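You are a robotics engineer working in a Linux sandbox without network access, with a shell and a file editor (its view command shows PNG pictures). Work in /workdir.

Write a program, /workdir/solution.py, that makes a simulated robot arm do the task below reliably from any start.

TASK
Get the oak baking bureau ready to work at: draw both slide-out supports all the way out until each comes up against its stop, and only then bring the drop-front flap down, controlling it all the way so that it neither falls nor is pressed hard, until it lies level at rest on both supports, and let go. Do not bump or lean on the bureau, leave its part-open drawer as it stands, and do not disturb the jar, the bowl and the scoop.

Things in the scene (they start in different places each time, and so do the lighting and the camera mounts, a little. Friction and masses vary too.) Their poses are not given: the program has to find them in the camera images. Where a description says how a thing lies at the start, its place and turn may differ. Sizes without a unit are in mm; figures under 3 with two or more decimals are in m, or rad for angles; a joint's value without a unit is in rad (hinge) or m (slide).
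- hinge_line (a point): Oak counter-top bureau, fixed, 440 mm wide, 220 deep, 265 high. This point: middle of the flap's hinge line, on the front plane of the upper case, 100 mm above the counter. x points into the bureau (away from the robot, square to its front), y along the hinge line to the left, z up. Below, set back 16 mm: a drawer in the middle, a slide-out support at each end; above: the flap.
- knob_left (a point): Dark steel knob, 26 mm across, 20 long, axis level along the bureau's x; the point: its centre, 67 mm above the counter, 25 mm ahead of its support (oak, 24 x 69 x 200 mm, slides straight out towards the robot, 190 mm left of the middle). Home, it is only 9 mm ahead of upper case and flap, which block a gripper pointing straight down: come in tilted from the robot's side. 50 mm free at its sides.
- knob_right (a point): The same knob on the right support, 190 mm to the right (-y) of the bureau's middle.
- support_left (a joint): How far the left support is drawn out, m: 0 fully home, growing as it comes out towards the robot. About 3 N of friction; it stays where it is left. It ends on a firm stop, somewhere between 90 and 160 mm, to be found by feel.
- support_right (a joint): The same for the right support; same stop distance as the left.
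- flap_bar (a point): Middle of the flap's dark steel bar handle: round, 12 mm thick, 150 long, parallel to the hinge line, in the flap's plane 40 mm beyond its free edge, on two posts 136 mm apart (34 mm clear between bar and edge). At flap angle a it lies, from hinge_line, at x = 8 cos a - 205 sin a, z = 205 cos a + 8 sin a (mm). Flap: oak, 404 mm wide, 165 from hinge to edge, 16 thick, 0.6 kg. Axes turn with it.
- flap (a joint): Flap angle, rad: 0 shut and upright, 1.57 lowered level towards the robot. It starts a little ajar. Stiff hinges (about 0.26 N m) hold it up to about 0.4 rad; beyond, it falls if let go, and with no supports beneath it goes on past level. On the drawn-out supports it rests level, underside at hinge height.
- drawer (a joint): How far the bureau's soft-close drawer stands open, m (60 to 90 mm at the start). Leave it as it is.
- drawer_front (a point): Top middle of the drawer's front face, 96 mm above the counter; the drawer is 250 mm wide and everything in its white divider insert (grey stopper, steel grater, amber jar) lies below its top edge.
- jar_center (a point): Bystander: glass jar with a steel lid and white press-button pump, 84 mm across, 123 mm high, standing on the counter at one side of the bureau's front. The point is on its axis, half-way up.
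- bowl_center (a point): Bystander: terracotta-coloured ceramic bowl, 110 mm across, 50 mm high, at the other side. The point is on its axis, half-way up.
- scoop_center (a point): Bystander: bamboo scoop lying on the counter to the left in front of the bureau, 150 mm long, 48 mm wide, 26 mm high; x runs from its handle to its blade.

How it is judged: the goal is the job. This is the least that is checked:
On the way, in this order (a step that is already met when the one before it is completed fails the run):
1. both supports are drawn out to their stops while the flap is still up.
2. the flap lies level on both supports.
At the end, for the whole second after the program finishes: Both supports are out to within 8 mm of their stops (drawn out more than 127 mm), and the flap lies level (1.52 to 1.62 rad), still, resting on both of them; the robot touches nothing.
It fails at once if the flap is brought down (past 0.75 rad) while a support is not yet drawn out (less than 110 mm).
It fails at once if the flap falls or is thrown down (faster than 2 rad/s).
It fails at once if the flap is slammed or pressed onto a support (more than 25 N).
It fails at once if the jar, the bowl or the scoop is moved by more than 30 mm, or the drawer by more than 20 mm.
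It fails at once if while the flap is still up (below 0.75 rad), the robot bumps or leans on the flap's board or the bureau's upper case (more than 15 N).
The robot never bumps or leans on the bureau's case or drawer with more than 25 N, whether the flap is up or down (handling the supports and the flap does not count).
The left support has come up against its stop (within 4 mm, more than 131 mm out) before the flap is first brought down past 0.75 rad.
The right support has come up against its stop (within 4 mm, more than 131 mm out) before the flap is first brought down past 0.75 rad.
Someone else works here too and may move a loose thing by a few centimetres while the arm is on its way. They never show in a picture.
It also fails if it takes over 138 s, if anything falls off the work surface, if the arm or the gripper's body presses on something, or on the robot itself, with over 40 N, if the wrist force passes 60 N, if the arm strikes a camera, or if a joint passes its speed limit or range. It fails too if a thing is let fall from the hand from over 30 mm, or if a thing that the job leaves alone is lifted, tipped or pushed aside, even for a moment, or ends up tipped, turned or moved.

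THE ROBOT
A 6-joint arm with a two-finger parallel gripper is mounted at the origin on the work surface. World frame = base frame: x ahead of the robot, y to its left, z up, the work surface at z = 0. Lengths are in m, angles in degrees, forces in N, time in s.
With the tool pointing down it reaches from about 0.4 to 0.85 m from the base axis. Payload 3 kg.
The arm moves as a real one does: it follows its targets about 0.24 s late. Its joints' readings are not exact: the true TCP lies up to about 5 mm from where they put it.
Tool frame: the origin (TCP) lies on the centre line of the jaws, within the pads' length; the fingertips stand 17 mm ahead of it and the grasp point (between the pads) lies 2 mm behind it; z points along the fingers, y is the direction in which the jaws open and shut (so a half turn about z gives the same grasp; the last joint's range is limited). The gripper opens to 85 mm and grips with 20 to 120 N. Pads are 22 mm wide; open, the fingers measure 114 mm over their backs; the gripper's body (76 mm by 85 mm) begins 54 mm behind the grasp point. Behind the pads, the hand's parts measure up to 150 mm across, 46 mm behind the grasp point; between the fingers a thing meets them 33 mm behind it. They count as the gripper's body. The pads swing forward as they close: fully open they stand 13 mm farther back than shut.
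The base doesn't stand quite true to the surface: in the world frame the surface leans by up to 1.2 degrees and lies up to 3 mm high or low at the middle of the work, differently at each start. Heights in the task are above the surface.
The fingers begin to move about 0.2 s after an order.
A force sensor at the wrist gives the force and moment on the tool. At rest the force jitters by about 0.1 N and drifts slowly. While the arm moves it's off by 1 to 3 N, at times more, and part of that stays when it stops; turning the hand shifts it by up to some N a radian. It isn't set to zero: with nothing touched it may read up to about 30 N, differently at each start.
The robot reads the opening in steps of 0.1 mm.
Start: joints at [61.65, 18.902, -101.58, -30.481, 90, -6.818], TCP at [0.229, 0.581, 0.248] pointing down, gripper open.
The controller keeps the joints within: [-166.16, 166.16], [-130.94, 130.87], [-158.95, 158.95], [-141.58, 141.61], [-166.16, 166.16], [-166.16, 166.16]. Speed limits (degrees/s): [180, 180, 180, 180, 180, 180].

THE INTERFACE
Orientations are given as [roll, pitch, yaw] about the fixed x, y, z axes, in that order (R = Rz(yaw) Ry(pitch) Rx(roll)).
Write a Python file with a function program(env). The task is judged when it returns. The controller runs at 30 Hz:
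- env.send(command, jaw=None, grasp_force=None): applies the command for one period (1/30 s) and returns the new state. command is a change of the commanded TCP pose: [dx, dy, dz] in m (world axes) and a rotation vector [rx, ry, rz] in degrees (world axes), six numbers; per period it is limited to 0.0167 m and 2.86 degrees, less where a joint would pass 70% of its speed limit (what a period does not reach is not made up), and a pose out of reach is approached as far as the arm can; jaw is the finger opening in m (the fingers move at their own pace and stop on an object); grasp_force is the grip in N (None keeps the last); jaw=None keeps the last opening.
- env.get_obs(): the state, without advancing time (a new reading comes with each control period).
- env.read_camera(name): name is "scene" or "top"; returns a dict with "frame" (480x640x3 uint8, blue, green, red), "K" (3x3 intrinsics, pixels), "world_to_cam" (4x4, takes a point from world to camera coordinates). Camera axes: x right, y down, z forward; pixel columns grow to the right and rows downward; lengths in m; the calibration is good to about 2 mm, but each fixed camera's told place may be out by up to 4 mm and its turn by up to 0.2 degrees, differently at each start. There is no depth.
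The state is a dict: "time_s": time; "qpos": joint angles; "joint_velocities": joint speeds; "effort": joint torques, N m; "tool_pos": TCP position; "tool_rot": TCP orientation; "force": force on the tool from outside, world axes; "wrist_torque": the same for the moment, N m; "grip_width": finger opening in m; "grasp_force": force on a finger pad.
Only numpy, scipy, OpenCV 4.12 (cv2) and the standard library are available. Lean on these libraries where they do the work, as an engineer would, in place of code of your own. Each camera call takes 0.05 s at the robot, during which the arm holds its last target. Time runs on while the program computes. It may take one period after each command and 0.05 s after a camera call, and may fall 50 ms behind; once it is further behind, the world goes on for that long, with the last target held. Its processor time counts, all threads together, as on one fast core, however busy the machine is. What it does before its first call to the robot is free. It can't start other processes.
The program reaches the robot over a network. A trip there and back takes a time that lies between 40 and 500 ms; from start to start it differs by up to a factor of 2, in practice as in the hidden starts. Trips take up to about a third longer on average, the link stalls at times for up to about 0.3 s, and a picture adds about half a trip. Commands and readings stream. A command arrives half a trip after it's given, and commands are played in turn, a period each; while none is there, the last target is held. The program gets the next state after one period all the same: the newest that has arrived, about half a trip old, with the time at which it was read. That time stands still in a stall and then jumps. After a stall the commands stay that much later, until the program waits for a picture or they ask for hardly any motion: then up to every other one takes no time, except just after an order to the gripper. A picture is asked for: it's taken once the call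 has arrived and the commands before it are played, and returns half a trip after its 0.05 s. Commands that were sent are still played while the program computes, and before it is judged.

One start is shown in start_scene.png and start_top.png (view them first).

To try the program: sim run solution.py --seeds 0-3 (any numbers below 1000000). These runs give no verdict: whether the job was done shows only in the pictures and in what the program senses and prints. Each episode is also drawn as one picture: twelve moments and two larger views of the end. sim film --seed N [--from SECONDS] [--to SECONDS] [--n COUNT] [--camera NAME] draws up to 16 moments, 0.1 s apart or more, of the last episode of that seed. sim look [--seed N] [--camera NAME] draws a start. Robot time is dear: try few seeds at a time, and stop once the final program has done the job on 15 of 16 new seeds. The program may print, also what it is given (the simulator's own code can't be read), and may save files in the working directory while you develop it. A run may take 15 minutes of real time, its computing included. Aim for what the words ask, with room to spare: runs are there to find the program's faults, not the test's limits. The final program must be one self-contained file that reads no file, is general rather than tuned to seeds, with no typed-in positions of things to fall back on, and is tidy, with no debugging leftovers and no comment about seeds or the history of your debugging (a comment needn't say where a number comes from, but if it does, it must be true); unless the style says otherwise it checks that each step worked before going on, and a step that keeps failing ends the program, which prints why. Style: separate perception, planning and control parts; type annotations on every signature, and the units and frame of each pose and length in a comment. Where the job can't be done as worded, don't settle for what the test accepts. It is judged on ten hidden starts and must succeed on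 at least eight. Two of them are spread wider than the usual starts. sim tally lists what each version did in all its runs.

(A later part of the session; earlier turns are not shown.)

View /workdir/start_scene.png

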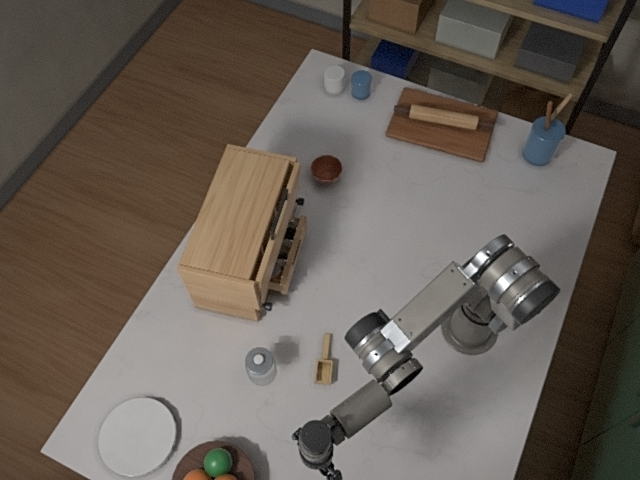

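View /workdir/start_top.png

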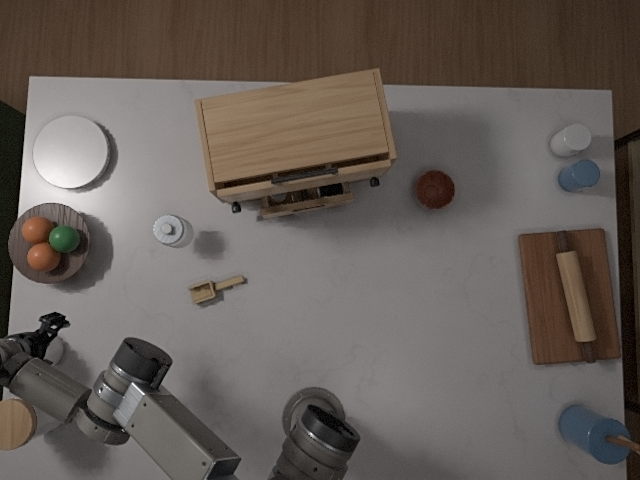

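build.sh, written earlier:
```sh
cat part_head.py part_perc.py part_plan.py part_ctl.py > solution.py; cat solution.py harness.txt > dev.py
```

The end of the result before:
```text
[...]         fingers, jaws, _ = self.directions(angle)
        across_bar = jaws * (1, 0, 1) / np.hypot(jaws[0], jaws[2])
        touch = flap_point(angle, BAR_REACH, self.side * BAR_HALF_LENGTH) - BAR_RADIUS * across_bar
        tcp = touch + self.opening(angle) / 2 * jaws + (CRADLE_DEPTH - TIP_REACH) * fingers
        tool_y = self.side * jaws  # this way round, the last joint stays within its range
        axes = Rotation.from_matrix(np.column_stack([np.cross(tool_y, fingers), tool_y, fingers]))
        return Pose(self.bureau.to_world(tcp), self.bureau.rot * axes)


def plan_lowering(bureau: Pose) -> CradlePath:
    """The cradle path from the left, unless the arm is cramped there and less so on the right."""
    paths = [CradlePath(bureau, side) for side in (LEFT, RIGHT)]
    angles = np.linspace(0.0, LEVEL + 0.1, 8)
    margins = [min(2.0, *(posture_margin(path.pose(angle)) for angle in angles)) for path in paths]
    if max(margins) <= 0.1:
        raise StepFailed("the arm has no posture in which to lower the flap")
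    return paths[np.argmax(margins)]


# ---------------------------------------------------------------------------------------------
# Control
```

```bash
cd /workdir && ls && cat part_head.py part_perc.py
```

```bash
cd /workdir && cat part_plan.py; cat stress.py; cat post3.py; cat build.sh; cat harness.txt
```

```bash
cd /workdir && cat part_ctl.py
```

```text
a.png
b.png
bias.py
build.sh
cr.py
data
dbg.py
dev.py
exp.py
fitkin.py
grab.py
harness.txt
jerr.py
kin.py
ov.py
p0.png
p1.png
p2.png
part_ctl.py
part_head.py
part_perc.py
part_plan.py
pics
post.py
post2.py
post3.py
show.py
solution.py
start_scene.png
start_top.png
stress.py
testperc.py
tp.py
tp2.py
tri.py
z.png
"""Draw out both supports of the baking bureau, then lower its flap onto them.

Lengths are in m, angles in rad, forces in N and times in s unless a name says otherwise.
World frame: the robot's base frame. Bureau frame: origin in the middle of the hinge line,
x into the bureau, y to the left, z up. Tool frame: z along the fingers, y across the jaws.
"""
from __future__ import annotations

from collections import deque
from dataclasses import dataclass, replace
from typing import Any, Callable

import cv2
import numpy as np
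from scipy.ndimage import gaussian_filter1d, map_coordinates
from scipy.optimize import least_squares
from scipy.spatial.transform import Rotation

Array = np.ndarray
X, Y, Z = np.eye(3)
SIDES = LEFT, RIGHT = 1, -1  # sign of a support's y in the bureau frame
SIDE_NAME = {LEFT: "left", RIGHT: "right"}


class StepFailed(Exception):
    """A step did not work; the message says why."""


@dataclass(frozen=True)
class Pose:
    """A frame's place (m) and turn in the world frame."""

    pos: Array
    rot: Rotation

    def to_world(self, points: Array) -> Array:
        """Points given in this frame (m) -> world frame (m)."""
        return self.rot.apply(points) + self.pos

    def to_local(self, points: Array) -> Array:
        """Points given in the world frame (m) -> this frame (m)."""
        return self.rot.inv().apply(points - self.pos)

    def shifted(self, offset: Array) -> Pose:
        """The same pose moved by an offset (m, world frame)."""
        return Pose(self.pos + offset, self.rot)


# ---------------------------------------------------------------------------------------------
# The bureau (m, bureau frame)
# ---------------------------------------------------------------------------------------------

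HINGE_HEIGHT = 0.100  # above the counter
CASE_HALF_WIDTH, CASE_DEPTH, CASE_TOP = 0.220, 0.220, 0.165
KNOB_X, KNOB_Y, KNOB_Z = -0.009, 0.190, -0.033  # centre of a knob whose support is home
KNOB_RADIUS, KNOB_LENGTH = 0.013, 0.020
STOP_RANGE = (0.090, 0.160)  # a support's stop lies between these travels
FLAP_HALF_WIDTH, FLAP_LENGTH, FLAP_THICKNESS = 0.202, 0.165, 0.016
BAR_REACH, BAR_HALF_LENGTH, BAR_RADIUS, POST_Y = 0.205, 0.075, 0.006, 0.068
LEVEL = np.pi / 2  # flap angle when it rests on the supports


def knob_point(side: int, travel: float = 0.0) -> Array:
    """Centre of a knob (m, bureau frame) whose support is drawn out by `travel` (m)."""
    return np.array([KNOB_X - travel, side * KNOB_Y, KNOB_Z])


def flap_point(angle: float, reach: Array | float, y: Array | float) -> Array:
    """Points (m, bureau frame) in the flap's mid-plane, `reach` (m) out from the hinge, at `y` (m)."""
    half = FLAP_THICKNESS / 2
    cos, sin = np.cos(angle), np.sin(angle)
    return np.stack([half * cos - reach * sin, y, reach * cos + half * sin], axis=-1)


# ---------------------------------------------------------------------------------------------
# Perception
# ---------------------------------------------------------------------------------------------

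# Straight edges of the case that each camera sees: pairs of end points (m, bureau frame).
TOP_OUTLINE = [
    ((CASE_DEPTH, -CASE_HALF_WIDTH, CASE_TOP), (CASE_DEPTH, CASE_HALF_WIDTH, CASE_TOP)),
    ((0.0, -CASE_HALF_WIDTH, CASE_TOP), (CASE_DEPTH, -CASE_HALF_WIDTH, CASE_TOP)),
]
CASE_EDGES = {
    "top": TOP_OUTLINE + [
        ((0.0, CASE_HALF_WIDTH, CASE_TOP), (CASE_DEPTH, CASE_HALF_WIDTH, CASE_TOP))],
    "scene": TOP_OUTLINE + [
        ((CASE_DEPTH, CASE_HALF_WIDTH, -HINGE_HEIGHT), (CASE_DEPTH, CASE_HALF_WIDTH, CASE_TOP)),
        ((0.02, CASE_HALF_WIDTH, -HINGE_HEIGHT), (CASE_DEPTH, CASE_HALF_WIDTH, -HINGE_HEIGHT))],
}
TIP_REACH = 0.017  # m, tool frame: z of the fingertips when the jaws are shut
CIRCLE = np.array([(np.cos(turn), np.sin(turn)) for turn in np.arange(16) * np.pi / 8])
# Standard deviations that weigh the fit.
EDGE_SD_PX, KNOB_SD_PX, HAND_SD_PX = 1.5, 0.4, 0.5
CAMERA_SD_PX = 1.3  # shift of a whole picture caused by the error in its camera's told pose
COUNTER_HEIGHT_SD, COUNTER_LEAN_SD = 0.002, np.radians(0.6)  # m, rad
TRAVEL_SD = 0.010  # m
HAND_ERROR_SD = np.array([0.006, 0.006, 0.003])  # m, world
HAND_DRIFT_SD = 0.003  # m, change of the hand's error from one posture to another


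class View:
    """A camera picture with its calibration; `first` is the one taken before the arm moved."""

    def __init__(self, name: str, reading: dict[str, Array], first: View | None = None) -> None:
        self.name = name
        self.image = reading["frame"].astype(np.float32)
        self.matrix = np.asarray(reading["K"]) @ np.asarray(reading["world_to_cam"])[:3]
        blue, green, red = cv2.split(self.image)
        self.red = red
        self.first_red = first.red if first else red
        self.warmth = red + green - 2 * blue  # high on wood, about zero on anything grey
        self.oakness = np.minimum(1.5 * self.warmth, green)  # high only on light wood
        self.shift = first.shift if first else np.zeros(2)  # px, fitted calibration error

    def project(self, points: Array) -> Array:
        """World points (m) -> pixels (column, row)."""
        scaled = points @ self.matrix[:, :3].T + self.matrix[:, 3]
        return scaled[..., :2] / scaled[..., 2:] + self.shift

    def rectified_oakness(self, corner: Array, cell: float, size: tuple[int, int]) -> Array:
        """Oakness on a level grid of `cell` (m) whose first cell is at `corner` (m, world)."""
        grid_to_world = np.column_stack([np.r_[cell * X, 0], np.r_[cell * Y, 0], np.r_[corner, 1]])
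        return cv2.warpPerspective(self.oakness, self.matrix @ grid_to_world, size,
                                   flags=cv2.INTER_LINEAR | cv2.WARP_INVERSE_MAP,
                                   borderMode=cv2.BORDER_REPLICATE)


def sample(channel: Array, pixels: Array) -> Array:
    """Values of a one-channel picture at fractional pixels (column, row)."""
    return map_coordinates(channel, [pixels[..., 1], pixels[..., 0]], order=1, mode="nearest")


def locate_top(views: list[View]) -> Pose:
    """Rough bureau frame (world), from the oak rectangle that all views show at its top's height."""
    cell, size = 0.005, (200, 260)  # m, cells: a search grid over the counter ahead of the robot
    corner = np.array([0.2, -0.65, HINGE_HEIGHT + CASE_TOP])  # m, world
    oak = np.minimum.reduce([view.rectified_oakness(corner, cell, size) for view in views])
    half = 56  # cells from the template's middle to its border
    offsets = (np.moveaxis(np.indices((2 * half + 1,) * 2)[::-1], 0, -1) - half) * cell
    best_score, best = 0.0, None
    for yaw in np.radians(np.arange(-40.0, 40.1, 1.0)):
        rot = Rotation.from_rotvec(yaw * Z)
        along, across = np.moveaxis(offsets @ rot.as_matrix()[:2, :2], -1, 0)
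        outside = np.maximum(abs(along) - CASE_DEPTH / 2, abs(across) - CASE_HALF_WIDTH)  # m
        inner = (outside <= 0) & (outside > -0.04) & (along > -CASE_DEPTH / 3)
        outer = (outside > 0) & (outside < 0.03) & (along > -CASE_DEPTH / 3)
        template = (inner / inner.sum() - outer / outer.sum()).astype(np.float32)
        _, score, _, spot = cv2.minMaxLoc(cv2.matchTemplate(oak, template, cv2.TM_CCORR))
        if score > best_score:
            middle = corner + cell * np.array([spot[0] + half, spot[1] + half, 0])
            best_score = score
            best = Pose(middle - rot.apply([CASE_DEPTH / 2, 0, CASE_TOP]), rot)
    if best is None or best_score < 15:
        raise StepFailed("the bureau's oak top is not in the pictures")
    return best


def find_edges(view: View, bureau: Pose, reach_px: float) -> tuple[Array, Array, Array]:
    """Points on the case's edges (m, bureau frame), where they are seen (px), and the normals."""
    steps = np.arange(-reach_px, reach_px + 0.01, 0.25)
    points, pixels, normals = [], [], []
    for start, end in CASE_EDGES[view.name]:
        for piece in np.linspace(start, end, 52)[2:-2].reshape(6, 8, 3):
            line = view.project(bureau.to_world(piece))
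            along = (line[-1] - line[0]) / np.linalg.norm(line[-1] - line[0])
            normal = np.array([-along[1], along[0]])
            band = line[:, None] + steps[:, None] * normal
            colours = np.array([sample(view.image[..., c], band).mean(0) for c in range(3)])
            contrast = np.linalg.norm(gaussian_filter1d(colours, 2.0, order=1, mode="nearest"), axis=0)
            points.append(piece.mean(0))
            pixels.append(view.project(bureau.to_world(points[-1])) + steps[contrast.argmax()] * normal)
            normals.append(normal)
    return np.array(points), np.array(pixels), np.array(normals)


def find_knob(view: View, bureau: Pose, centre: Array, reach_px: int) -> tuple[Array, float]:
    """Pixel of the knob expected at `centre` (m, bureau frame), and its match (1 is perfect)."""
    zoom, half = 4, 9  # the template reaches `half` px each way and is magnified `zoom` times
    rim = KNOB_RADIUS * CIRCLE @ np.array([Y, Z])
    body = centre + np.vstack([rim - KNOB_LENGTH / 2 * X, rim + KNOB_LENGTH / 2 * X])
    expected = view.project(bureau.to_world(centre))
    outline = (view.project(bureau.to_world(body)) - expected + half) * zoom
    template = np.ones((2 * half * zoom + 1,) * 2, np.float32)
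    cv2.fillConvexPoly(template, cv2.convexHull(np.round(outline).astype(np.int32)), 0.0)
    steps = np.arange(-(half + reach_px) * zoom, (half + reach_px) * zoom + 1) / zoom
    patch = sample(view.red, expected + np.stack(np.meshgrid(steps, steps), -1))
    patch = np.minimum(patch, np.percentile(patch, 35))  # flattens the background's own pattern
    match = cv2.matchTemplate(patch, cv2.GaussianBlur(template, (0, 0), 2), cv2.TM_CCOEFF_NORMED)
    _, score, _, spot = cv2.minMaxLoc(match)
    return expected + np.array(spot) / zoom - reach_px, score


def measure_travel(views: list[View], bureau: Pose, side: int) -> float:
    """How far a support is drawn out (m): the travel at which the views show its knob best."""
    step = 0.004  # m
    travels = np.arange(-step, STOP_RANGE[1] + 2 * step, step)
    scores = [np.mean([find_knob(view, bureau, knob_point(side, travel), 1)[1] for view in views])
              for travel in travels]
    if max(scores) < 0.45:
        raise StepFailed(f"the {SIDE_NAME[side]} knob is not in the pictures")
    best = travels[np.argmax(scores)]
    shifts, misses = [], []  # px: how the knob's image moves per m of travel; seen less expected
    for view in views:
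        here = view.project(bureau.to_world(knob_point(side, best)))
        shifts.extend((view.project(bureau.to_world(knob_point(side, best + step))) - here) / step)
        misses.extend(find_knob(view, bureau, knob_point(side, best), 2)[0] - here)
    return float(best + np.dot(shifts, misses) / np.dot(shifts, shifts))


def refine_bureau(views: list[View], guess: Pose, travels: Array, reach_px: int) -> tuple[Pose, float]:
    """Fit the bureau frame (world) and each view's shift to the edges and knobs near `guess`.

    `travels` (m) is roughly how far the left and the right support stand out. Also returns the
    share of the measurements that agree with the fit.
    """
    def knobs_at(travels: Array) -> Array:
        """Both knobs' centres (m, bureau frame) at the given travels (m)."""
        return np.array([knob_point(side, travel) for side, travel in zip(SIDES, travels)])

    edges = [find_edges(view, guess, reach_px) for view in views]
    found = [[find_knob(view, guess, knob, reach_px) for knob in knobs_at(travels)] for view in views]
    knob_pixels = np.array([[pixel for pixel, _ in row] for row in found])
    knob_seen = np.array([[score > 0.5 for _, score in row] for row in found])

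    def unpack(values: Array) -> Pose:
        """Place (m, world), roll, pitch, yaw, two travels (m), the views' shifts (px) -> frame."""
        for view, shift in zip(views, values[8:].reshape(-1, 2)):
            view.shift = shift
        return Pose(values[:3], Rotation.from_euler("xyz", values[3:6]))

    def misfit(values: Array) -> Array:
        """What the pictures disagree by, in standard deviations."""
        bureau, parts = unpack(values), []
        knobs = bureau.to_world(knobs_at(values[6:8]))
        for view, (points, pixels, normals), spots, seen in zip(views, edges, knob_pixels, knob_seen):
            across = ((view.project(bureau.to_world(points)) - pixels) * normals).sum(1)
            parts += [across / EDGE_SD_PX, (view.project(knobs) - spots)[seen].ravel() / KNOB_SD_PX]
        return np.concatenate(parts)

    def residuals(values: Array) -> Array:
        """The misfit, followed by each departure from what was known beforehand."""
        errors = misfit(values)
        errors = np.sign(errors) * np.sqrt(np.log1p(errors**2))  # tames outliers
        return np.r_[errors, (values[2] - HINGE_HEIGHT) / COUNTER_HEIGHT_SD, values[3:5] / COUNTER_LEAN_SD,
                     (values[6:8] - travels) / TRAVEL_SD, values[8:] / CAMERA_SD_PX]

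    start = np.r_[guess.pos, guess.rot.as_euler("xyz"), travels, np.ravel([view.shift for view in views])]
    values = least_squares(residuals, start, x_scale="jac").x
    agreement = float(np.mean(abs(misfit(values)) < 1))
    return unpack(values), agreement


def locate_bureau(views: list[View]) -> Pose:
    """The bureau frame (world). The views keep the shifts that are fitted along with it."""
    bureau, agreement = refine_bureau(views, locate_top(views), np.zeros(2), 6)
    travels = np.array([measure_travel(views, bureau, side) for side in SIDES])
    for reach_px in (3, 2):
        bureau, agreement = refine_bureau(views, bureau, travels, reach_px)
    if agreement < 0.6:
        raise StepFailed("the bureau's outline does not fit the pictures")
    return bureau


def along_flap(view: View, channel: Array, bureau: Pose, angles: Array,
               reach: Array | float, y: Array | float) -> Array:
    """Mean of a channel at flap points (`reach` from the hinge, `y` along it; m) for each angle."""
    reach, y = np.broadcast_arrays(reach, y)
    points = np.array([flap_point(angle, reach, y) for angle in angles])
    pixels = view.project(bureau.to_world(points.reshape(-1, 3)))
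    return sample(channel, pixels).reshape(len(angles), -1).mean(1)


def measure_raised_flap(views: list[View], bureau: Pose) -> float:
    """Angle of the raised flap: where the views best show a grey bar beyond an oak edge."""
    angles, spread = np.arange(0.0, 0.6, 0.005), np.linspace(-0.9, 0.9, 25)
    contrast = np.mean([
        along_flap(view, view.warmth, bureau, angles, FLAP_LENGTH - 0.003, FLAP_HALF_WIDTH * spread)
        - along_flap(view, view.warmth, bureau, angles, BAR_REACH, BAR_HALF_LENGTH * spread)
        for view in views], axis=0)
    if contrast.max() < 20:
        raise StepFailed("the pictures do not show the flap raised")
    return float(angles[contrast.argmax()])


def measure_lowered_flap(views: list[View], bureau: Pose) -> float:
    """Angle of the lowered flap: where the views best show its dark handle against the counter."""
    angles, spread = np.arange(1.0, 2.0, 0.005), np.linspace(-0.8, 0.8, 15)
    post_reach = FLAP_LENGTH + (BAR_REACH - FLAP_LENGTH) * (1 + spread / 2) / 2
    reach = np.r_[np.full(15, BAR_REACH), post_reach, post_reach]
    y = np.r_[BAR_HALF_LENGTH * spread, np.full(15, POST_Y), np.full(15, -POST_Y)]
    sideways = np.repeat([[0.012, 0.0], [0.0, 0.012], [0.0, 0.012]], 15, axis=0).T  # m, reach and y
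    contrast = np.mean([
        along_flap(view, view.red, bureau, angles, reach + sign * sideways[0], y + sign * sideways[1])
        - along_flap(view, view.red, bureau, angles, reach, y)
        for view in views for sign in (1, -1)], axis=0)
    if contrast.max() < 10:
        raise StepFailed("the pictures do not show the flap lowered")
    return float(angles[contrast.argmax()])


def hand_parts(opening: float) -> list[Array]:
    """The gripper at an opening (m), roughly, as convex clouds of points (m, tool frame)."""
    def link(half_width: float, radius: float, *joints: tuple[float, float]) -> Array:
        """A rounded plate around joints (y, z), reaching `half_width` each way in x."""
        return np.array([(x, y + radius * cos, z + radius * sin) for x in (-half_width, half_width)
                         for y, z in joints for cos, sin in CIRCLE])

    pad = opening / 2
    swing = np.arcsin((pad - 0.0057) / 0.0575)  # of the finger's parallel links, from the tool's z
    tip = TIP_REACH - 0.0575 * (1 - np.cos(swing))
    inner, outer = (pad + 0.0075, tip - 0.0445), (pad + 0.0255, tip - 0.051)
    knuckle = (0.0306 + 0.0317 * np.cos(0.58 - swing), -0.091 + 0.0317 * np.sin(0.58 - swing))
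    finger = [link(0.011, 0.003, (pad + 0.003, tip - 0.003), (pad + 0.005, tip - 0.003),
                   (pad + 0.003, tip - 0.035), (pad + 0.0115, tip - 0.035)),
              link(0.012, 0.006, inner, outer),
              link(0.018, 0.006, inner, (0.0132, -0.085)),
              link(0.013, 0.006, outer, knuckle),
              link(0.010, 0.006, knuckle, (0.0306, -0.091))]
    body = np.array([(x * cos, y * sin, z) for cos, sin in CIRCLE for x, y, z in
                     ((0.028, 0.040, -0.075), (0.038, 0.042, -0.110), (0.038, 0.038, -0.200))])
    return finger + [part * (1, -1, 1) for part in finger] + [body]


def find_hand(view: View, tool: Pose, opening: float) -> tuple[Array, float]:
    """Pixel of the TCP expected at `tool` (world), jaws at `opening` (m), and the outline's match."""
    zoom, half, reach_px = 3, 30, 8
    expected = view.project(tool.pos)
    template = np.ones((2 * half * zoom + 1,) * 2, np.float32)
    for part in hand_parts(opening):
        outline = (view.project(tool.to_world(part)) - expected + half) * zoom
        cv2.fillConvexPoly(template, cv2.convexHull(np.round(outline).astype(np.int32)), 0.0)
    steps = np.arange(-(half + reach_px) * zoom, (half + reach_px) * zoom + 1) / zoom
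    pixels = expected + np.stack(np.meshgrid(steps, steps), -1)
    dimming = (sample(view.red, pixels) + 5) / (sample(view.first_red, pixels) + 5)
    patch = np.clip(dimming, 0.5, 0.85)  # the hand lies below this range, soft shadows near its top
    match = cv2.matchTemplate(patch, cv2.GaussianBlur(template, (0, 0), 2), cv2.TM_CCOEFF_NORMED)
    _, score, _, spot = cv2.minMaxLoc(match)
    return expected + np.array(spot) / zoom - reach_px, score


def measure_hand_error(views: list[View], tool: Pose, opening: float, earlier: list[Array]) -> Array:
    """Where the views show the TCP, less where the joints put it (m, world).

    `tool` is the TCP pose as read (world) and `opening` that of the jaws (m). The result is
    weighed against the `earlier` ones, which also stand in for it if the hand is hard to see.
    """
    sightings = [(view, *find_hand(view, tool, opening)) for view in views]
    sightings = [(view, pixel) for view, pixel, score in sightings if score > 0.65]
    if not sightings and not earlier:
        raise StepFailed("the hand is not in the pictures")
    expected, spread = (np.mean(earlier, axis=0), HAND_DRIFT_SD) if earlier else (np.zeros(3), HAND_ERROR_SD)

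    def residuals(error: Array) -> Array:
        """Pixel misfits, then the departure of the error (m, world) from the expected one."""
        misfits = [(view.project(tool.pos + error) - pixel) / HAND_SD_PX for view, pixel in sightings]
        return np.r_[np.ravel(misfits), (error - expected) / spread]

    return least_squares(residuals, np.zeros(3), x_scale=0.001).x
```

```text
# ---------------------------------------------------------------------------------------------
# Planning
# ---------------------------------------------------------------------------------------------

# The arm's dimensions (m), fitted to its joint and TCP readings. Joints 2 to 4 are parallel.
SHOULDER_HEIGHT, UPPER_ARM, FOREARM, WRIST_LINK = 0.2755, 0.3619, 0.3148, 0.232
SIDE_OFFSET, TOOL_LENGTH = 0.074, 0.210
TOOL_AT_ZERO = Rotation.from_matrix([[0, -1, 0], [0, 0, -1], [1, 0, 0]])  # with all joints at 0
JOINT_LIMITS = np.radians([166.16, 130.87, 158.95, 141.58, 166.16, 166.16])
# The housing of joint 4 comes nearest to the counter and to the arm's own column.
HOUSING_RADIUS, COLUMN_RADIUS = 0.055, 0.070
# Mean speeds of a move, well below those at which the controller would cut it short.
TURN_SPEED, JOINT_SPEED = np.radians(40), np.radians(60)  # rad/s
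ACCELERATION = 0.8  # m/s^2, peak

TOOL_DOWN = Rotation.from_rotvec(np.pi * X)
KNOB_ROLL = np.radians(9)  # about the knob's axis; leans the hand away from the drawer
KNOB_PINCH = np.array([-0.003, 0.0, 0.0])  # m, bureau axes: from a knob's centre to the pinch
PINCH_DEPTH = 0.004  # m, how far ahead of the TCP the pads pinch a knob
CRADLE_DEPTH = 0.018  # m, how far the bar's end lies in from the fingertips
CRADLE_SLOPE = np.radians(26)  # of the fingers below level; keeps the wrist above the jar
CRADLE_YAW = np.radians(8)  # about the bureau's z; keeps the hand off the flap's edge and the knob
CRADLE_PLAY = ((0.6, 1.0, 1.25, 1.5), (0.003, 0.007, 0.008, 0.024))  # m of play, by flap angle
FREE_TRAVEL = STOP_RANGE[0] - 0.008  # m, a support comes out this far without meeting its stop
STAND_OFF = 0.050  # m, from where an approach starts to the grasp, along the fingers
BAR_ENTRY = np.array([-0.10, 0.0, 0.03])  # m, bureau axes: from the stand-off by the bar
LANE_X, LANE_Z = -0.14, 0.12  # m, bureau frame: a line clear of the raised flap and above the jar


def tool_turn(bureau: Pose, tilt: float, roll: float = 0.0, spin: float = 0.0) -> Rotation:
    """Tool turn (world): down, spun about z, tilted towards the bureau, rolled about its x."""
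    return bureau.rot * Rotation.from_euler("zyx", [spin, -tilt, roll]) * TOOL_DOWN


def solve_joints(tool: Pose) -> Array:
    """Joint angles (elbow up, wrist as at the start) for a TCP pose (world); NaN if out of reach."""
    wrist = tool.to_world(-TOOL_LENGTH * Z)
    base = np.arctan2(wrist[1], wrist[0]) - np.arcsin(SIDE_OFFSET / np.hypot(*wrist[:2]))
    to_plane = Rotation.from_rotvec(-base * Z)
    link, bend, twist = (to_plane * tool.rot * TOOL_AT_ZERO.inv()).as_euler("YZY")
    out, _, height = to_plane.apply(wrist) - WRIST_LINK * np.array([np.sin(link), 0, np.cos(link)])
    up = height - SHOULDER_HEIGHT
    cos_elbow = (out**2 + up**2 - UPPER_ARM**2 - FOREARM**2) / (2 * UPPER_ARM * FOREARM)
    if abs(cos_elbow) > 1:
        return np.full(6, np.nan)
    elbow = np.arccos(cos_elbow)
    shoulder = np.arctan2(out, up) - np.arctan2(FOREARM * np.sin(elbow), UPPER_ARM + FOREARM * cos_elbow)
    return np.array([base, shoulder, -elbow, link - shoulder - elbow, bend, -twist])


def posture_margin(tool: Pose) -> float:
    """Room the arm has at a TCP pose (world): 0 at a limit, 1 with 6 degrees or 30 mm to spare."""
    joints = solve_joints(tool)
    if np.isnan(joints).any():
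        return -np.inf
    leans = np.array([joints[1], joints[1] - joints[2]])  # of upper arm and forearm from upright
    out, up = np.array([np.sin(leans), np.cos(leans)]) @ [UPPER_ARM, FOREARM]  # shoulder to joint 4
    gap = min(SHOULDER_HEIGHT + up, np.hypot(out, max(up, 0.0)) - COLUMN_RADIUS) - HOUSING_RADIUS
    return float(min((JOINT_LIMITS - abs(joints)).min() / np.radians(6), gap / 0.030))


def between(start: Pose, goal: Pose, share: float) -> Pose:
    """The pose (world) at a `share` of the straight way from `start` to `goal`."""
    turn = Rotation.from_rotvec(share * (goal.rot * start.rot.inv()).as_rotvec())
    return Pose(start.pos + share * (goal.pos - start.pos), turn * start.rot)


def move_duration(start: Pose, goal: Pose, speed: float) -> float:
    """Time (s) for a straight move between TCP poses (world) at a mean `speed` (m/s) or slower."""
    pieces = 8
    joints = np.array([solve_joints(between(start, goal, i / pieces)) for i in range(pieces + 1)])
    if np.isnan(joints).any():
        raise StepFailed("a move leaves the arm's reach")
    distance = np.linalg.norm(goal.pos - start.pos)
    return max(distance / speed,
               np.pi * np.sqrt(distance / (2 * ACCELERATION)),
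               (goal.rot * start.rot.inv()).magnitude() / TURN_SPEED,
               abs(np.diff(joints, axis=0)).max() * pieces / JOINT_SPEED)


def choose_tilt(tilts_deg: Array, poses_at: Callable[[float], list[Pose]], what: str) -> float:
    """The first tilt (rad) that leaves the arm full room at all its poses, else the roomiest."""
    tilts = np.radians(tilts_deg)
    margins = [min(1.0, *map(posture_margin, poses_at(tilt))) for tilt in tilts]
    if max(margins) <= 0.1:
        raise StepFailed(f"the arm has no posture in which to {what}")
    return float(tilts[np.argmax(margins)])


def backed_off(tool: Pose, distance: float) -> Pose:
    """A TCP pose (world) moved back along the fingers by `distance` (m)."""
    return Pose(tool.to_world(-distance * Z), tool.rot)


def route_by_lane(bureau: Pose, start: Pose, goal: Pose) -> list[Pose]:
    """TCP poses (world) that lead to `goal` along the lane in front of the bureau, hand upright."""
    join, leave = np.clip(bureau.to_local(np.array([start.pos, goal.pos]))[:, 1], -KNOB_Y, KNOB_Y)
    turn_offs = [join, leave] if abs(join - leave) > 0.05 else [leave]  # m, bureau y
    upright = tool_turn(bureau, 0.0)
    return [Pose(bureau.to_world(np.array([LANE_X, y, LANE_Z])), upright) for y in turn_offs] + [goal]


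def before_bar(bureau: Pose, stand_off: Pose) -> Pose:
    """TCP pose (world) in front of the raised flap from which to reach a stand-off by the bar."""
    return stand_off.shifted(bureau.rot.apply(BAR_ENTRY))


@dataclass(frozen=True)
class PullPath:
    """How the tool draws out a support.

    The hand starts well tilted, to stay clear of the flap, and rights itself as the support
    comes out, because the arm cannot hold that tilt close to its base.
    """

    bureau: Pose  # world
    side: int
    first_tilt: float  # rad from upright, with the support home
    last_tilt: float  # rad from upright, from FREE_TRAVEL on

    def pose(self, travel: float) -> Pose:
        """TCP pose (world) with the support drawn out by `travel` (m)."""
        tilt = np.interp(travel, [0.0, FREE_TRAVEL], [self.first_tilt, self.last_tilt])
        rot = tool_turn(self.bureau, tilt, -self.side * KNOB_ROLL)
        pinch = self.bureau.to_world(knob_point(self.side, travel) + KNOB_PINCH)
        return backed_off(Pose(pinch, rot), PINCH_DEPTH)

    def travel_at(self, tool: Pose) -> float:
        """The travel (m) that goes with a TCP pose (world)."""
        pinch = self.bureau.to_local(tool.to_world(PINCH_DEPTH * Z))
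        return float(KNOB_X + KNOB_PINCH[0] - pinch[0])


def plan_pull(bureau: Pose, side: int) -> PullPath:
    """The pull that starts with the most tilt, and gives up the least of it, that the arm allows."""
    def grasping(tilt: float) -> list[Pose]:
        """TCP poses (world) at both ends of the approach."""
        grasp = PullPath(bureau, side, tilt, tilt).pose(0.0)
        return [grasp, backed_off(grasp, STAND_OFF)]

    def pulling(tilt: float) -> list[Pose]:
        """TCP poses (world) along the longest pull there may be, and on leaving the knob."""
        path = PullPath(bureau, side, first_tilt, tilt)
        poses = [path.pose(travel) for travel in np.linspace(0.02, STOP_RANGE[1], 8)]
        return poses + [backed_off(poses[-1], STAND_OFF)]

    first_tilt = choose_tilt(np.arange(43, 27, -1), grasping, f"grasp the {SIDE_NAME[side]} knob")
    last_tilts = np.arange(np.degrees(first_tilt), -12, -3)
    last_tilt = choose_tilt(last_tilts, pulling, f"draw out the {SIDE_NAME[side]} support")
    return PullPath(bureau, side, first_tilt, last_tilt)


@dataclass(frozen=True)
class CradlePath:
    """How the tool lowers the flap.

    The hand comes from one side and keeps the end of the bar loosely between its pads, turning
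    with the flap. The rear finger draws the flap out until it tips onto the front finger, which
    ends up underneath and sets it down. Nothing is clamped, so the stiff arm cannot strain the
    hinges or press the flap onto the supports.
    """

    bureau: Pose  # world
    side: int

    def directions(self, angle: float) -> tuple[Array, Array, float]:
        """Finger direction, jaw direction (front to rear finger; bureau frame), skew to the flap."""
        fingers = Rotation.from_euler("xz", [CRADLE_SLOPE, CRADLE_YAW]).apply(-Y) * (1, self.side, 1)
        normal = np.array([np.cos(angle), 0.0, np.sin(angle)])
        skew = np.arcsin(fingers @ normal)
        return fingers, (normal - np.sin(skew) * fingers) / np.cos(skew), abs(skew)

    def opening(self, angle: float) -> float:
        """Opening (m) that leaves the bar a little play, and much more just before it lands."""
        skew = self.directions(angle)[2]
        snug = (2 * BAR_RADIUS + CRADLE_DEPTH * np.sin(skew)) / np.cos(skew)
        return float(snug + np.interp(angle, *CRADLE_PLAY))

    def pose(self, angle: float) -> Pose:
        """TCP pose (world) in which the front pad touches the bar's end with the flap at `angle`."""
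        fingers, jaws, _ = self.directions(angle)
        across_bar = jaws * (1, 0, 1) / np.hypot(jaws[0], jaws[2])
        touch = flap_point(angle, BAR_REACH, self.side * BAR_HALF_LENGTH) - BAR_RADIUS * across_bar
        tcp = touch + self.opening(angle) / 2 * jaws + (CRADLE_DEPTH - TIP_REACH) * fingers
        tool_y = self.side * jaws  # this way round, the last joint stays within its range
        axes = Rotation.from_matrix(np.column_stack([np.cross(tool_y, fingers), tool_y, fingers]))
        return Pose(self.bureau.to_world(tcp), self.bureau.rot * axes)


def plan_lowering(bureau: Pose) -> CradlePath:
    """The cradle path from the left, unless the arm is cramped there and less so on the right."""
    paths = [CradlePath(bureau, side) for side in (LEFT, RIGHT)]
    angles = np.linspace(0.0, LEVEL + 0.1, 8)
    margins = [min(2.0, *(posture_margin(path.pose(angle)) for angle in angles)) for path in paths]
    if max(margins) <= 0.1:
        raise StepFailed("the arm has no posture in which to lower the flap")
    return paths[np.argmax(margins)]


import pickle,glob
from solution import *
D=[pickle.load(open(f,'rb')) for f in sorted(glob.glob('data/g_*'))]
for f in sorted(glob.glob('data/run_*'))[4:9]:
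    D.append({n:r for _,n,r in pickle.load(open(f,'rb'))[2][:2]})
rng=np.random.default_rng(0)
def run(d,g,sd):
    V=[View(n,dict(d[n],frame=np.clip(d[n]['frame']*np.array(g)+rng.normal(0,sd,(480,640,3)),0,255))) for n in ('top','scene')]
    b=locate_bureau(V)
    return np.r_[np.ravel([b.to_world(knob_point(s,measure_travel(V,b,s))) for s in SIDES]),b.to_world(flap_point(measure_raised_flap(V,b),.205,0.))]
base=[run(d,1,0) for d in D]
for g,sd in [(.55,3),(1.45,3),((1.15,1,.88),2),((.82,1,1.12),2)]:
    out=[]
    for d,r in zip(D,base):
        try: out.append('%.1f'%(abs(run(d,g,sd)-r).max()*1e3))
        except StepFailed as e: out.append(str(e))
    print(g,out)
import pickle,glob,sys,time
from solution import *
np.set_printoptions(precision=1,suppress=True,linewidth=200)
def one(F,G=None):
    t=time.process_time();b=locate_bureau(F);t=time.process_time()-t
    ag=refine_bureau(F,b,np.array([measure_travel(F,b,s) for s in SIDES]),2)[1]
    print(b.pos*1e3,b.rot.as_euler('xyz',degrees=True),'start',np.array([measure_travel(F,b,s) for s in SIDES])*1e3,'a',measure_raised_flap(F,b),'ag %.2f %.2fs'%(ag,t),end=' ')
    return b
if len(sys.argv)<2:
  for f in sorted(glob.glob('data/g_*')):
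    d=pickle.load(open(f,'rb'));one([View(n,d[n]) for n in ('top','scene')]);print()
for f in sorted(glob.glob('data/run_*'))[int(sys.argv[1]) if len(sys.argv)>1 else 5:]:
    o0,log,pics=pickle.load(open(f,'rb'))
    F=[View(n,r) for _,n,r in pics[:2]];b=one(F)
    G=[[View(n,r,f) for (_,n,r),f in zip(pics[i:i+2],F)] for i in range(0,len(pics),2)]
    if len(G)==6: print('end',np.array([measure_travel(G[3],b,s) for s in SIDES])*1e3,'%.3f'%measure_lowered_flap(G[-1],b),end='')
    print()
cat part_head.py part_perc.py part_plan.py part_ctl.py > solution.py; cat solution.py harness.txt > dev.py

import pickle as _pk, time as _tm
_prog=program
class _Env:
    def __init__(s,e): s.e=e; s.log=[]; s.pics=[]
    def get_obs(s): s.o0=s.e.get_obs(); return s.o0
    def read_camera(s,n): r=s.e.read_camera(n); s.pics.append((len(s.log),n,r)); return r
    def send(s,c,jaw=None,grasp_force=None):
        import sys
        f=sys._getframe(1); names=[]
        while f and len(names)<6 and f.f_code.co_name!='program':
            if f.f_code.co_name!='step': names.append(f.f_code.co_name)
            f=f.f_back
        o=s.e.send(c,jaw,grasp_force); s.log.append((np.array(c),jaw,o,'<'.join(names))); return o
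def program(env):
    e=_Env(env)
    try: _prog(e)
    finally:
        n='data/run_%d.pkl'%int(_tm.time()*1000); print(n)
        _pk.dump((e.o0,e.log,e.pics),open(n,'wb'))
```

```text
# ---------------------------------------------------------------------------------------------
# Control
#
# The arm is stiff and its readings come late, so force feedback alone cannot keep a contact
# gentle. A knob is therefore only pinched, so that the pads slip before a force grows large, and
# the flap's bar is only cradled.
# ---------------------------------------------------------------------------------------------

PERIOD = 1 / 30
RESPONSE_TIME = 1.2  # s, within which an order to the jaws shows in the readings
TRANSIT_SPEED, APPROACH_SPEED = 0.25, 0.025  # m/s, mean speeds of a move
APPROACH_GUARD, CRADLE_GUARD, PULL_GUARD = 7.0, 25.0, 45.0  # N, a force above this ends the step
GRIP_LIMIT = 20.0  # N on a pad, the least that the gripper can be set to
PAD_TOUCH = 0.05  # N, above this the pads are touching something
REST_TOLERANCE, ARRIVAL_TOLERANCE = 0.0003, 0.0035  # m: TCP's wander at rest; its miss of the target
JAW_TOLERANCE, BAR_TOLERANCE = 0.002, 0.004  # m: opening against the order; against the bar
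ATTEMPTS = 3

KNOB_OPENING = 0.046  # m
CENTRED = 0.0008  # m, play or sideways error below which the jaws count as centred on a knob
JAW_SPEED, JAW_LEAD = 0.010, 0.0035  # m/s, and m by which the order may run ahead of the reading
PINCH_FORCES = (5.5, 10.5)  # N on a pad, from and to
PINCH_STIFFNESS = 10000.0  # N on a pad per m that the opening is ordered narrower
SIDE_TOUCH, STOP_FORCE = 1.8, 4.0  # N, the rise that marks a finger's touch, a support's stop
SLIDING_FORCES = (3.0, 6.5)  # N, from and to: what a sliding support may read as
YIELD_RATE, YIELD_DEADBAND = 0.00008, 1.5  # m/s per N, and N: how the hand gives way sideways
PULL_SPEED, STOP_SEEK_SPEED = 0.022, 0.006  # m/s, before and within reach of the stop
STOP_SEEK_LEAD = 0.014  # m, how far before a known stop the feeling starts
SEEN_TOLERANCE, FELT_TOLERANCE = 0.007, 0.012  # m: short of the other support; of the felt stop

BAR_OPENING = 0.044  # m
LOWER_SPEED, LANDING_SPEED = 0.15, 0.035  # rad/s, before and within reach of the supports
LANDING_RANGE = (LEVEL - 0.07, LEVEL + 0.04, LEVEL + 0.10)  # rad: slow from; at least to; at most to
LEVEL_TOLERANCE = 0.08  # rad, for the check against the pictures


def ease(duration: float) -> Array:
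    """Shares of the way, one per period, of a move that starts and ends gently."""
    count = max(2, int(np.ceil(duration / PERIOD)))
    return (1 - np.cos(np.pi * np.arange(1, count + 1) / count)) / 2


class Arm:
    """Streams TCP targets (world) to the robot and keeps its latest readings."""

    def __init__(self, env: Any) -> None:
        self.env = env
        self.state = env.get_obs()
        self.home = self.pose  # world; here the arm hides nothing from the cameras
        self.target = self.home  # world, the TCP pose last commanded
        self.forces = deque([np.asarray(self.state["force"])], maxlen=6)  # N, world, newest last
        self.zero = self.forces[-1]
        self.first_views = [View(name, env.read_camera(name)) for name in CASE_EDGES]

    @property
    def pose(self) -> Pose:
        """The latest measured TCP pose (world)."""
        return Pose(np.asarray(self.state["tool_pos"]),
                    Rotation.from_euler("xyz", self.state["tool_rot"], degrees=True))

    @property
    def force(self) -> Array:
        """Force on the tool (N, world) since the last tare, lightly smoothed."""
        return np.mean(list(self.forces)[-2:], axis=0) - self.zero

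    @property
    def opening(self) -> float:
        """The latest measured opening of the jaws (m)."""
        return float(self.state["grip_width"])

    @property
    def pad_force(self) -> float:
        """The latest measured force on a pad (N)."""
        return float(self.state["grasp_force"])

    def look(self) -> list[View]:
        """A new picture from each camera; brings the readings up to date as well."""
        views = [View(first.name, self.env.read_camera(first.name), first) for first in self.first_views]
        self.step(self.target)
        return views

    def step(self, target: Pose, jaw: float | None = None) -> None:
        """Command a TCP pose (world), and maybe an opening (m), for one period."""
        turn = (target.rot * self.target.rot.inv()).as_rotvec(degrees=True)
        self.state = self.env.send(np.r_[target.pos - self.target.pos, turn], jaw, GRIP_LIMIT)
        self.target = target
        self.forces.append(np.asarray(self.state["force"]))

    def wait(self, duration: float, jaw: float | None = None) -> None:
        """Keep the target for `duration` (s), maybe with a new opening (m)."""
        for _ in range(round(duration / PERIOD)):
            self.step(self.target, jaw)

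    def settle(self) -> bool:
        """Wait until the readings show the arm at rest; returns whether it is at its target."""
        recent: deque[Array] = deque(maxlen=6)
        for waited in np.arange(0.0, 5.0, PERIOD):
            read_at = self.state["time_s"]
            self.step(self.target)
            if self.state["time_s"] > read_at:
                recent.append(self.pose.pos)
            if len(recent) == recent.maxlen and np.ptp(recent, axis=0).max() < REST_TOLERANCE:
                arrived = np.linalg.norm(recent[-1] - self.target.pos) < ARRIVAL_TOLERANCE
                if arrived or waited > 2.0:
                    return bool(arrived)
        raise StepFailed("the arm does not come to rest")

    def tare(self) -> None:
        """Take the present force, with the arm at rest and touching nothing, as zero."""
        self.zero = np.mean(self.forces, axis=0)

    def guard(self, limit: float) -> None:
        """Fail if the force on the tool is above `limit` (N)."""
        if np.linalg.norm(self.force) > limit:
            raise StepFailed(f"the hand met a force of {np.linalg.norm(self.force):.0f} N")

    def move(self, goal: Pose, speed: float = TRANSIT_SPEED, limit: float = np.inf) -> None:
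        """Go straight to a TCP pose (world) at a mean `speed` (m/s), under a force limit (N)."""
        start = self.target
        for share in ease(move_duration(start, goal, speed)):
            self.step(between(start, goal, share))
            self.guard(limit)

    def follow(self, route: list[Pose]) -> None:
        """Go through TCP poses (world) in free space and come to rest at the last."""
        for pose in route:
            self.move(pose)
        for _ in range(ATTEMPTS):
            if self.settle():
                return
            self.target = self.pose  # the controller has cut a move short: go on from here
            self.move(route[-1])
        raise StepFailed("the arm does not reach its target")

    def approach(self, grasp: Pose) -> None:
        """Bring the open jaws slowly to a TCP pose (world); fail on touching anything."""
        self.tare()
        self.move(grasp, APPROACH_SPEED, APPROACH_GUARD)
        if not self.settle():
            raise StepFailed("the hand does not get to the handle")
        self.guard(APPROACH_GUARD)
        self.tare()

    def let_go(self, opening: float) -> None:
        """Open the jaws to `opening` (m) and back away along the fingers."""
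        for _ in range(round(3.0 / PERIOD)):
            self.step(self.target, opening)
            if self.opening > opening - JAW_TOLERANCE:
                self.move(backed_off(self.target, STAND_OFF))
                return
        raise StepFailed("the jaws do not open")


class Pull:
    """Draws out a support whose knob lies between the open jaws."""

    def __init__(self, arm: Arm, path: PullPath, travel: float) -> None:
        self.arm, self.path = arm, path
        self.travel = travel  # m, as commanded
        self.offset = np.zeros(3)  # m, world: how far the hand has given way sideways

    @property
    def resistance(self) -> float:
        """Force (N) with which the support holds back."""
        return float(self.arm.force @ self.path.bureau.rot.apply(X))

    def step(self, travel: float, jaw: float | None = None) -> None:
        """Command one period at `travel` (m), maybe with a new opening (m)."""
        across = self.arm.target.rot.apply(Y)
        load = self.arm.force @ across
        excess = load - np.clip(load, -YIELD_DEADBAND, YIELD_DEADBAND)
        self.offset += YIELD_RATE * PERIOD * excess * across
        self.travel = travel
        self.arm.step(self.path.pose(travel).shifted(self.offset), jaw)
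        self.arm.guard(PULL_GUARD)

    def centre(self) -> None:
        """Close slowly until a finger touches the knob, then centre the jaws on it."""
        arm, order = self.arm, self.arm.opening
        across = arm.target.rot.apply(Y)
        for _ in range(round(12.0 / PERIOD)):
            push, play = arm.force @ across, arm.opening - 2 * KNOB_RADIUS
            if play < CENTRED:
                return
            if abs(push) > SIDE_TOUCH and arm.pad_force > PAD_TOUCH:
                self.offset += np.sign(push) * play / 2 * across
                arm.step(arm.target, arm.opening + CENTRED)
                arm.move(self.path.pose(self.travel).shifted(self.offset))
                for _ in range(round(2.0 / PERIOD)):  # a joint may stick a while on so small a move
                    if abs((arm.pose.pos - arm.target.pos) @ across) > CENTRED:
                        arm.step(arm.target)
                return
            order = min(order, max(order - JAW_SPEED * PERIOD, arm.opening - JAW_LEAD, 2 * KNOB_RADIUS))
            arm.step(arm.target, order)
        raise StepFailed("the jaws do not close")

    def pinch(self) -> None:
        """Close on the knob until the pads press with a force within PINCH_FORCES."""
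        aim = np.mean(PINCH_FORCES)
        order = 2 * KNOB_RADIUS - aim / PINCH_STIFFNESS
        for opening in np.arange(self.arm.opening, order, -2 * JAW_SPEED * PERIOD):
            self.step(self.travel, opening)
        for _ in range(4):
            for _ in range(round(RESPONSE_TIME / PERIOD)):
                self.step(self.travel, order)
            if PINCH_FORCES[0] <= self.arm.pad_force <= PINCH_FORCES[1]:
                return
            order += (self.arm.pad_force - aim) / PINCH_STIFFNESS
        if self.arm.pad_force < PINCH_FORCES[0] - 1:
            raise StepFailed("the jaws do not get hold of the knob")

    def glide(self, goal: float) -> None:
        """Draw on to the travel `goal` (m), if it lies ahead."""
        start = self.travel
        if goal > start:
            for share in ease((goal - start) / PULL_SPEED):
                self.step(start + share * (goal - start))

    def feel_for_stop(self) -> float:
        """Creep on until the resistance rises and stays up; returns the travel (m) there."""
        history: deque[float] = deque(maxlen=round(3.0 / PERIOD))
        while self.travel < STOP_RANGE[1] + STOP_SEEK_LEAD:
            if self.arm.pad_force < PAD_TOUCH:
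                raise StepFailed("the knob has slipped from the pads")
            self.step(self.travel + STOP_SEEK_SPEED * PERIOD)
            history.append(self.resistance)
            usual = np.clip(np.median(history), *SLIDING_FORCES)
            if self.resistance > usual + STOP_FORCE:
                met_at = self.path.travel_at(self.arm.pose)
                for _ in range(round(0.4 / PERIOD)):
                    self.step(self.travel)
                if self.resistance > usual + 0.75 * STOP_FORCE:
                    return met_at
        raise StepFailed("no stop was felt")


class Cradle:
    """Lowers the flap, the end of whose bar lies between the open jaws."""

    def __init__(self, arm: Arm, path: CradlePath, angle: float) -> None:
        self.arm, self.path = arm, path
        self.angle = angle  # of the flap, as commanded

    def step(self, angle: float) -> None:
        """Command one period with the flap at `angle`."""
        self.angle = angle
        self.arm.step(self.path.pose(angle), self.path.opening(angle))
        self.arm.guard(CRADLE_GUARD)

    def enclose(self) -> None:
        """Close on the bar once, to make sure that it is there, and ease off again."""
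        arm = self.arm
        for opening in np.arange(arm.opening, BAR_RADIUS, -3 * JAW_SPEED * PERIOD):
            arm.step(arm.target, opening)
        arm.wait(RESPONSE_TIME)
        if arm.pad_force < GRIP_LIMIT / 2 or abs(arm.opening - 2 * BAR_RADIUS) > BAR_TOLERANCE:
            raise StepFailed("the bar is not between the pads")
        arm.wait(0.4, self.path.opening(self.angle))

    def lower(self) -> None:
        """Swing the flap down to just above the supports, and check that the finger bears it."""
        start, carried = self.angle, False
        for share in ease((LANDING_RANGE[0] - start) / LOWER_SPEED):
            self.step(start + share * (LANDING_RANGE[0] - start))
            carried |= self.angle > LEVEL - 0.3 and self.arm.pad_force > PAD_TOUCH
        if not carried:
            raise StepFailed("the flap is not resting on the finger")

    def set_down(self) -> None:
        """Sink slowly until the supports have taken the flap's weight off the finger."""
        loads: deque[float] = deque(maxlen=round(0.3 / PERIOD))
        while self.angle < LANDING_RANGE[2]:
            self.step(self.angle + LANDING_SPEED * PERIOD)
            loads.append(self.arm.pad_force)
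            if self.angle > LANDING_RANGE[1] and max(loads) < PAD_TOUCH:
                return
        self.arm.wait(RESPONSE_TIME)
        if self.arm.pad_force > PAD_TOUCH:
            raise StepFailed("the supports do not take the flap's weight, so the hand stays under it")


# ---------------------------------------------------------------------------------------------
# The job
# ---------------------------------------------------------------------------------------------

class Job:
    """The steps of the job, each checked before the next begins."""

    def __init__(self, env: Any) -> None:
        self.arm = Arm(env)
        self.bureau = locate_bureau(self.arm.first_views)  # world, as the cameras see it
        self.views = self.arm.first_views  # the latest pictures taken from home
        self.hand_errors: list[Array] = []  # m, world: TCP as seen less TCP as read
        self.stops: dict[int, float] = {}  # m, the travel at which each support's stop was felt

    def survey(self) -> None:
        """Take the arm home and look at the bureau."""
        self.arm.follow(route_by_lane(self.bureau, self.arm.target, self.arm.home))
        self.views = self.arm.look()

    def bureau_for_hand(self) -> Pose:
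        """The bureau frame (world) shifted so that the hand, as seen now, meets what it aims at."""
        arm = self.arm
        self.hand_errors.append(measure_hand_error(arm.look(), arm.pose, arm.opening, self.hand_errors))
        return self.bureau.shifted(-self.hand_errors[-1])

    def seen_travels(self) -> dict[int, float]:
        """How far each support stands out (m) in the latest pictures from home."""
        return {side: measure_travel(self.views, self.bureau, side) for side in SIDES}

    def draw_support(self, side: int, travel: float) -> None:
        """Draw a support that stands `travel` (m) out to its stop, and let go."""
        arm, path = self.arm, plan_pull(self.bureau, side)
        arm.step(arm.target, KNOB_OPENING)
        arm.follow(route_by_lane(self.bureau, arm.target, backed_off(path.pose(travel), STAND_OFF)))
        try:
            path = replace(path, bureau=self.bureau_for_hand())
            arm.approach(path.pose(travel))
            pull = Pull(arm, path, travel)
            pull.centre()
            pull.pinch()
            pull.glide(max([FREE_TRAVEL] + [stop - STOP_SEEK_LEAD for stop in self.stops.values()]))
            stop = pull.feel_for_stop()
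        finally:
            arm.let_go(KNOB_OPENING)
        self.stops[side] = stop
        print(f"The {SIDE_NAME[side]} support met its stop {stop * 1000:.0f} mm out.")

    def draw_supports(self) -> None:
        """Draw out both supports until feel and pictures agree that they are at their stops."""
        pending = self.seen_travels()
        for _ in range(ATTEMPTS):
            for side, travel in pending.items():
                try:
                    self.draw_support(side, travel)
                except StepFailed as failure:
                    print(f"The {SIDE_NAME[side]} support was not drawn out: {failure}.")
            self.survey()
            seen = self.seen_travels()
            least = max(*seen.values(), STOP_RANGE[0]) - SEEN_TOLERANCE
            pending = {side: travel for side, travel in seen.items()
                       if travel < max(least, self.stops.get(side, np.inf) - FELT_TOLERANCE)}
            if not pending:
                print(f"The pictures show them {seen[LEFT] * 1000:.0f} and {seen[RIGHT] * 1000:.0f} mm out.")
                return
        raise StepFailed("the supports are not both at their stops, so the flap stays up")

    def take_bar(self) -> Cradle:
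        """Get the end of the raised flap's bar between the pads."""
        arm = self.arm
        for _ in range(ATTEMPTS):
            angle = measure_raised_flap(self.views, self.bureau)
            path = plan_lowering(self.bureau)
            arm.step(arm.target, BAR_OPENING)
            stand_off = backed_off(path.pose(angle), STAND_OFF)
            arm.follow([before_bar(self.bureau, stand_off), stand_off])
            try:
                path = replace(path, bureau=self.bureau_for_hand())
                arm.approach(path.pose(angle))
                cradle = Cradle(arm, path, angle)
                cradle.enclose()
                return cradle
            except StepFailed as failure:
                print(f"The bar was not taken: {failure}.")
            arm.let_go(BAR_OPENING)
            arm.follow([before_bar(self.bureau, stand_off), arm.home])
            self.views = arm.look()
        raise StepFailed("the flap's bar could not be taken")

    def lower_flap(self) -> None:
        """Lower the flap onto the supports and leave it there."""
        cradle = self.take_bar()
        cradle.lower()
        cradle.set_down()
        self.arm.let_go(cradle.path.opening(cradle.angle))
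        self.survey()
        angle = measure_lowered_flap(self.views, self.bureau)
        if abs(angle - LEVEL) > LEVEL_TOLERANCE:
            raise StepFailed(f"the pictures show the flap at {angle:.2f} rad, not level")
        print(f"The flap rests on the supports; the pictures show it at {angle:.2f} rad.")


def program(env: Any) -> None:
    """Do the whole job; if a step keeps failing, say why and stop."""
    try:
        job = Job(env)
        job.draw_supports()
        job.lower_flap()
    except StepFailed as failure:
        print(f"Stopped: {failure}.")
```

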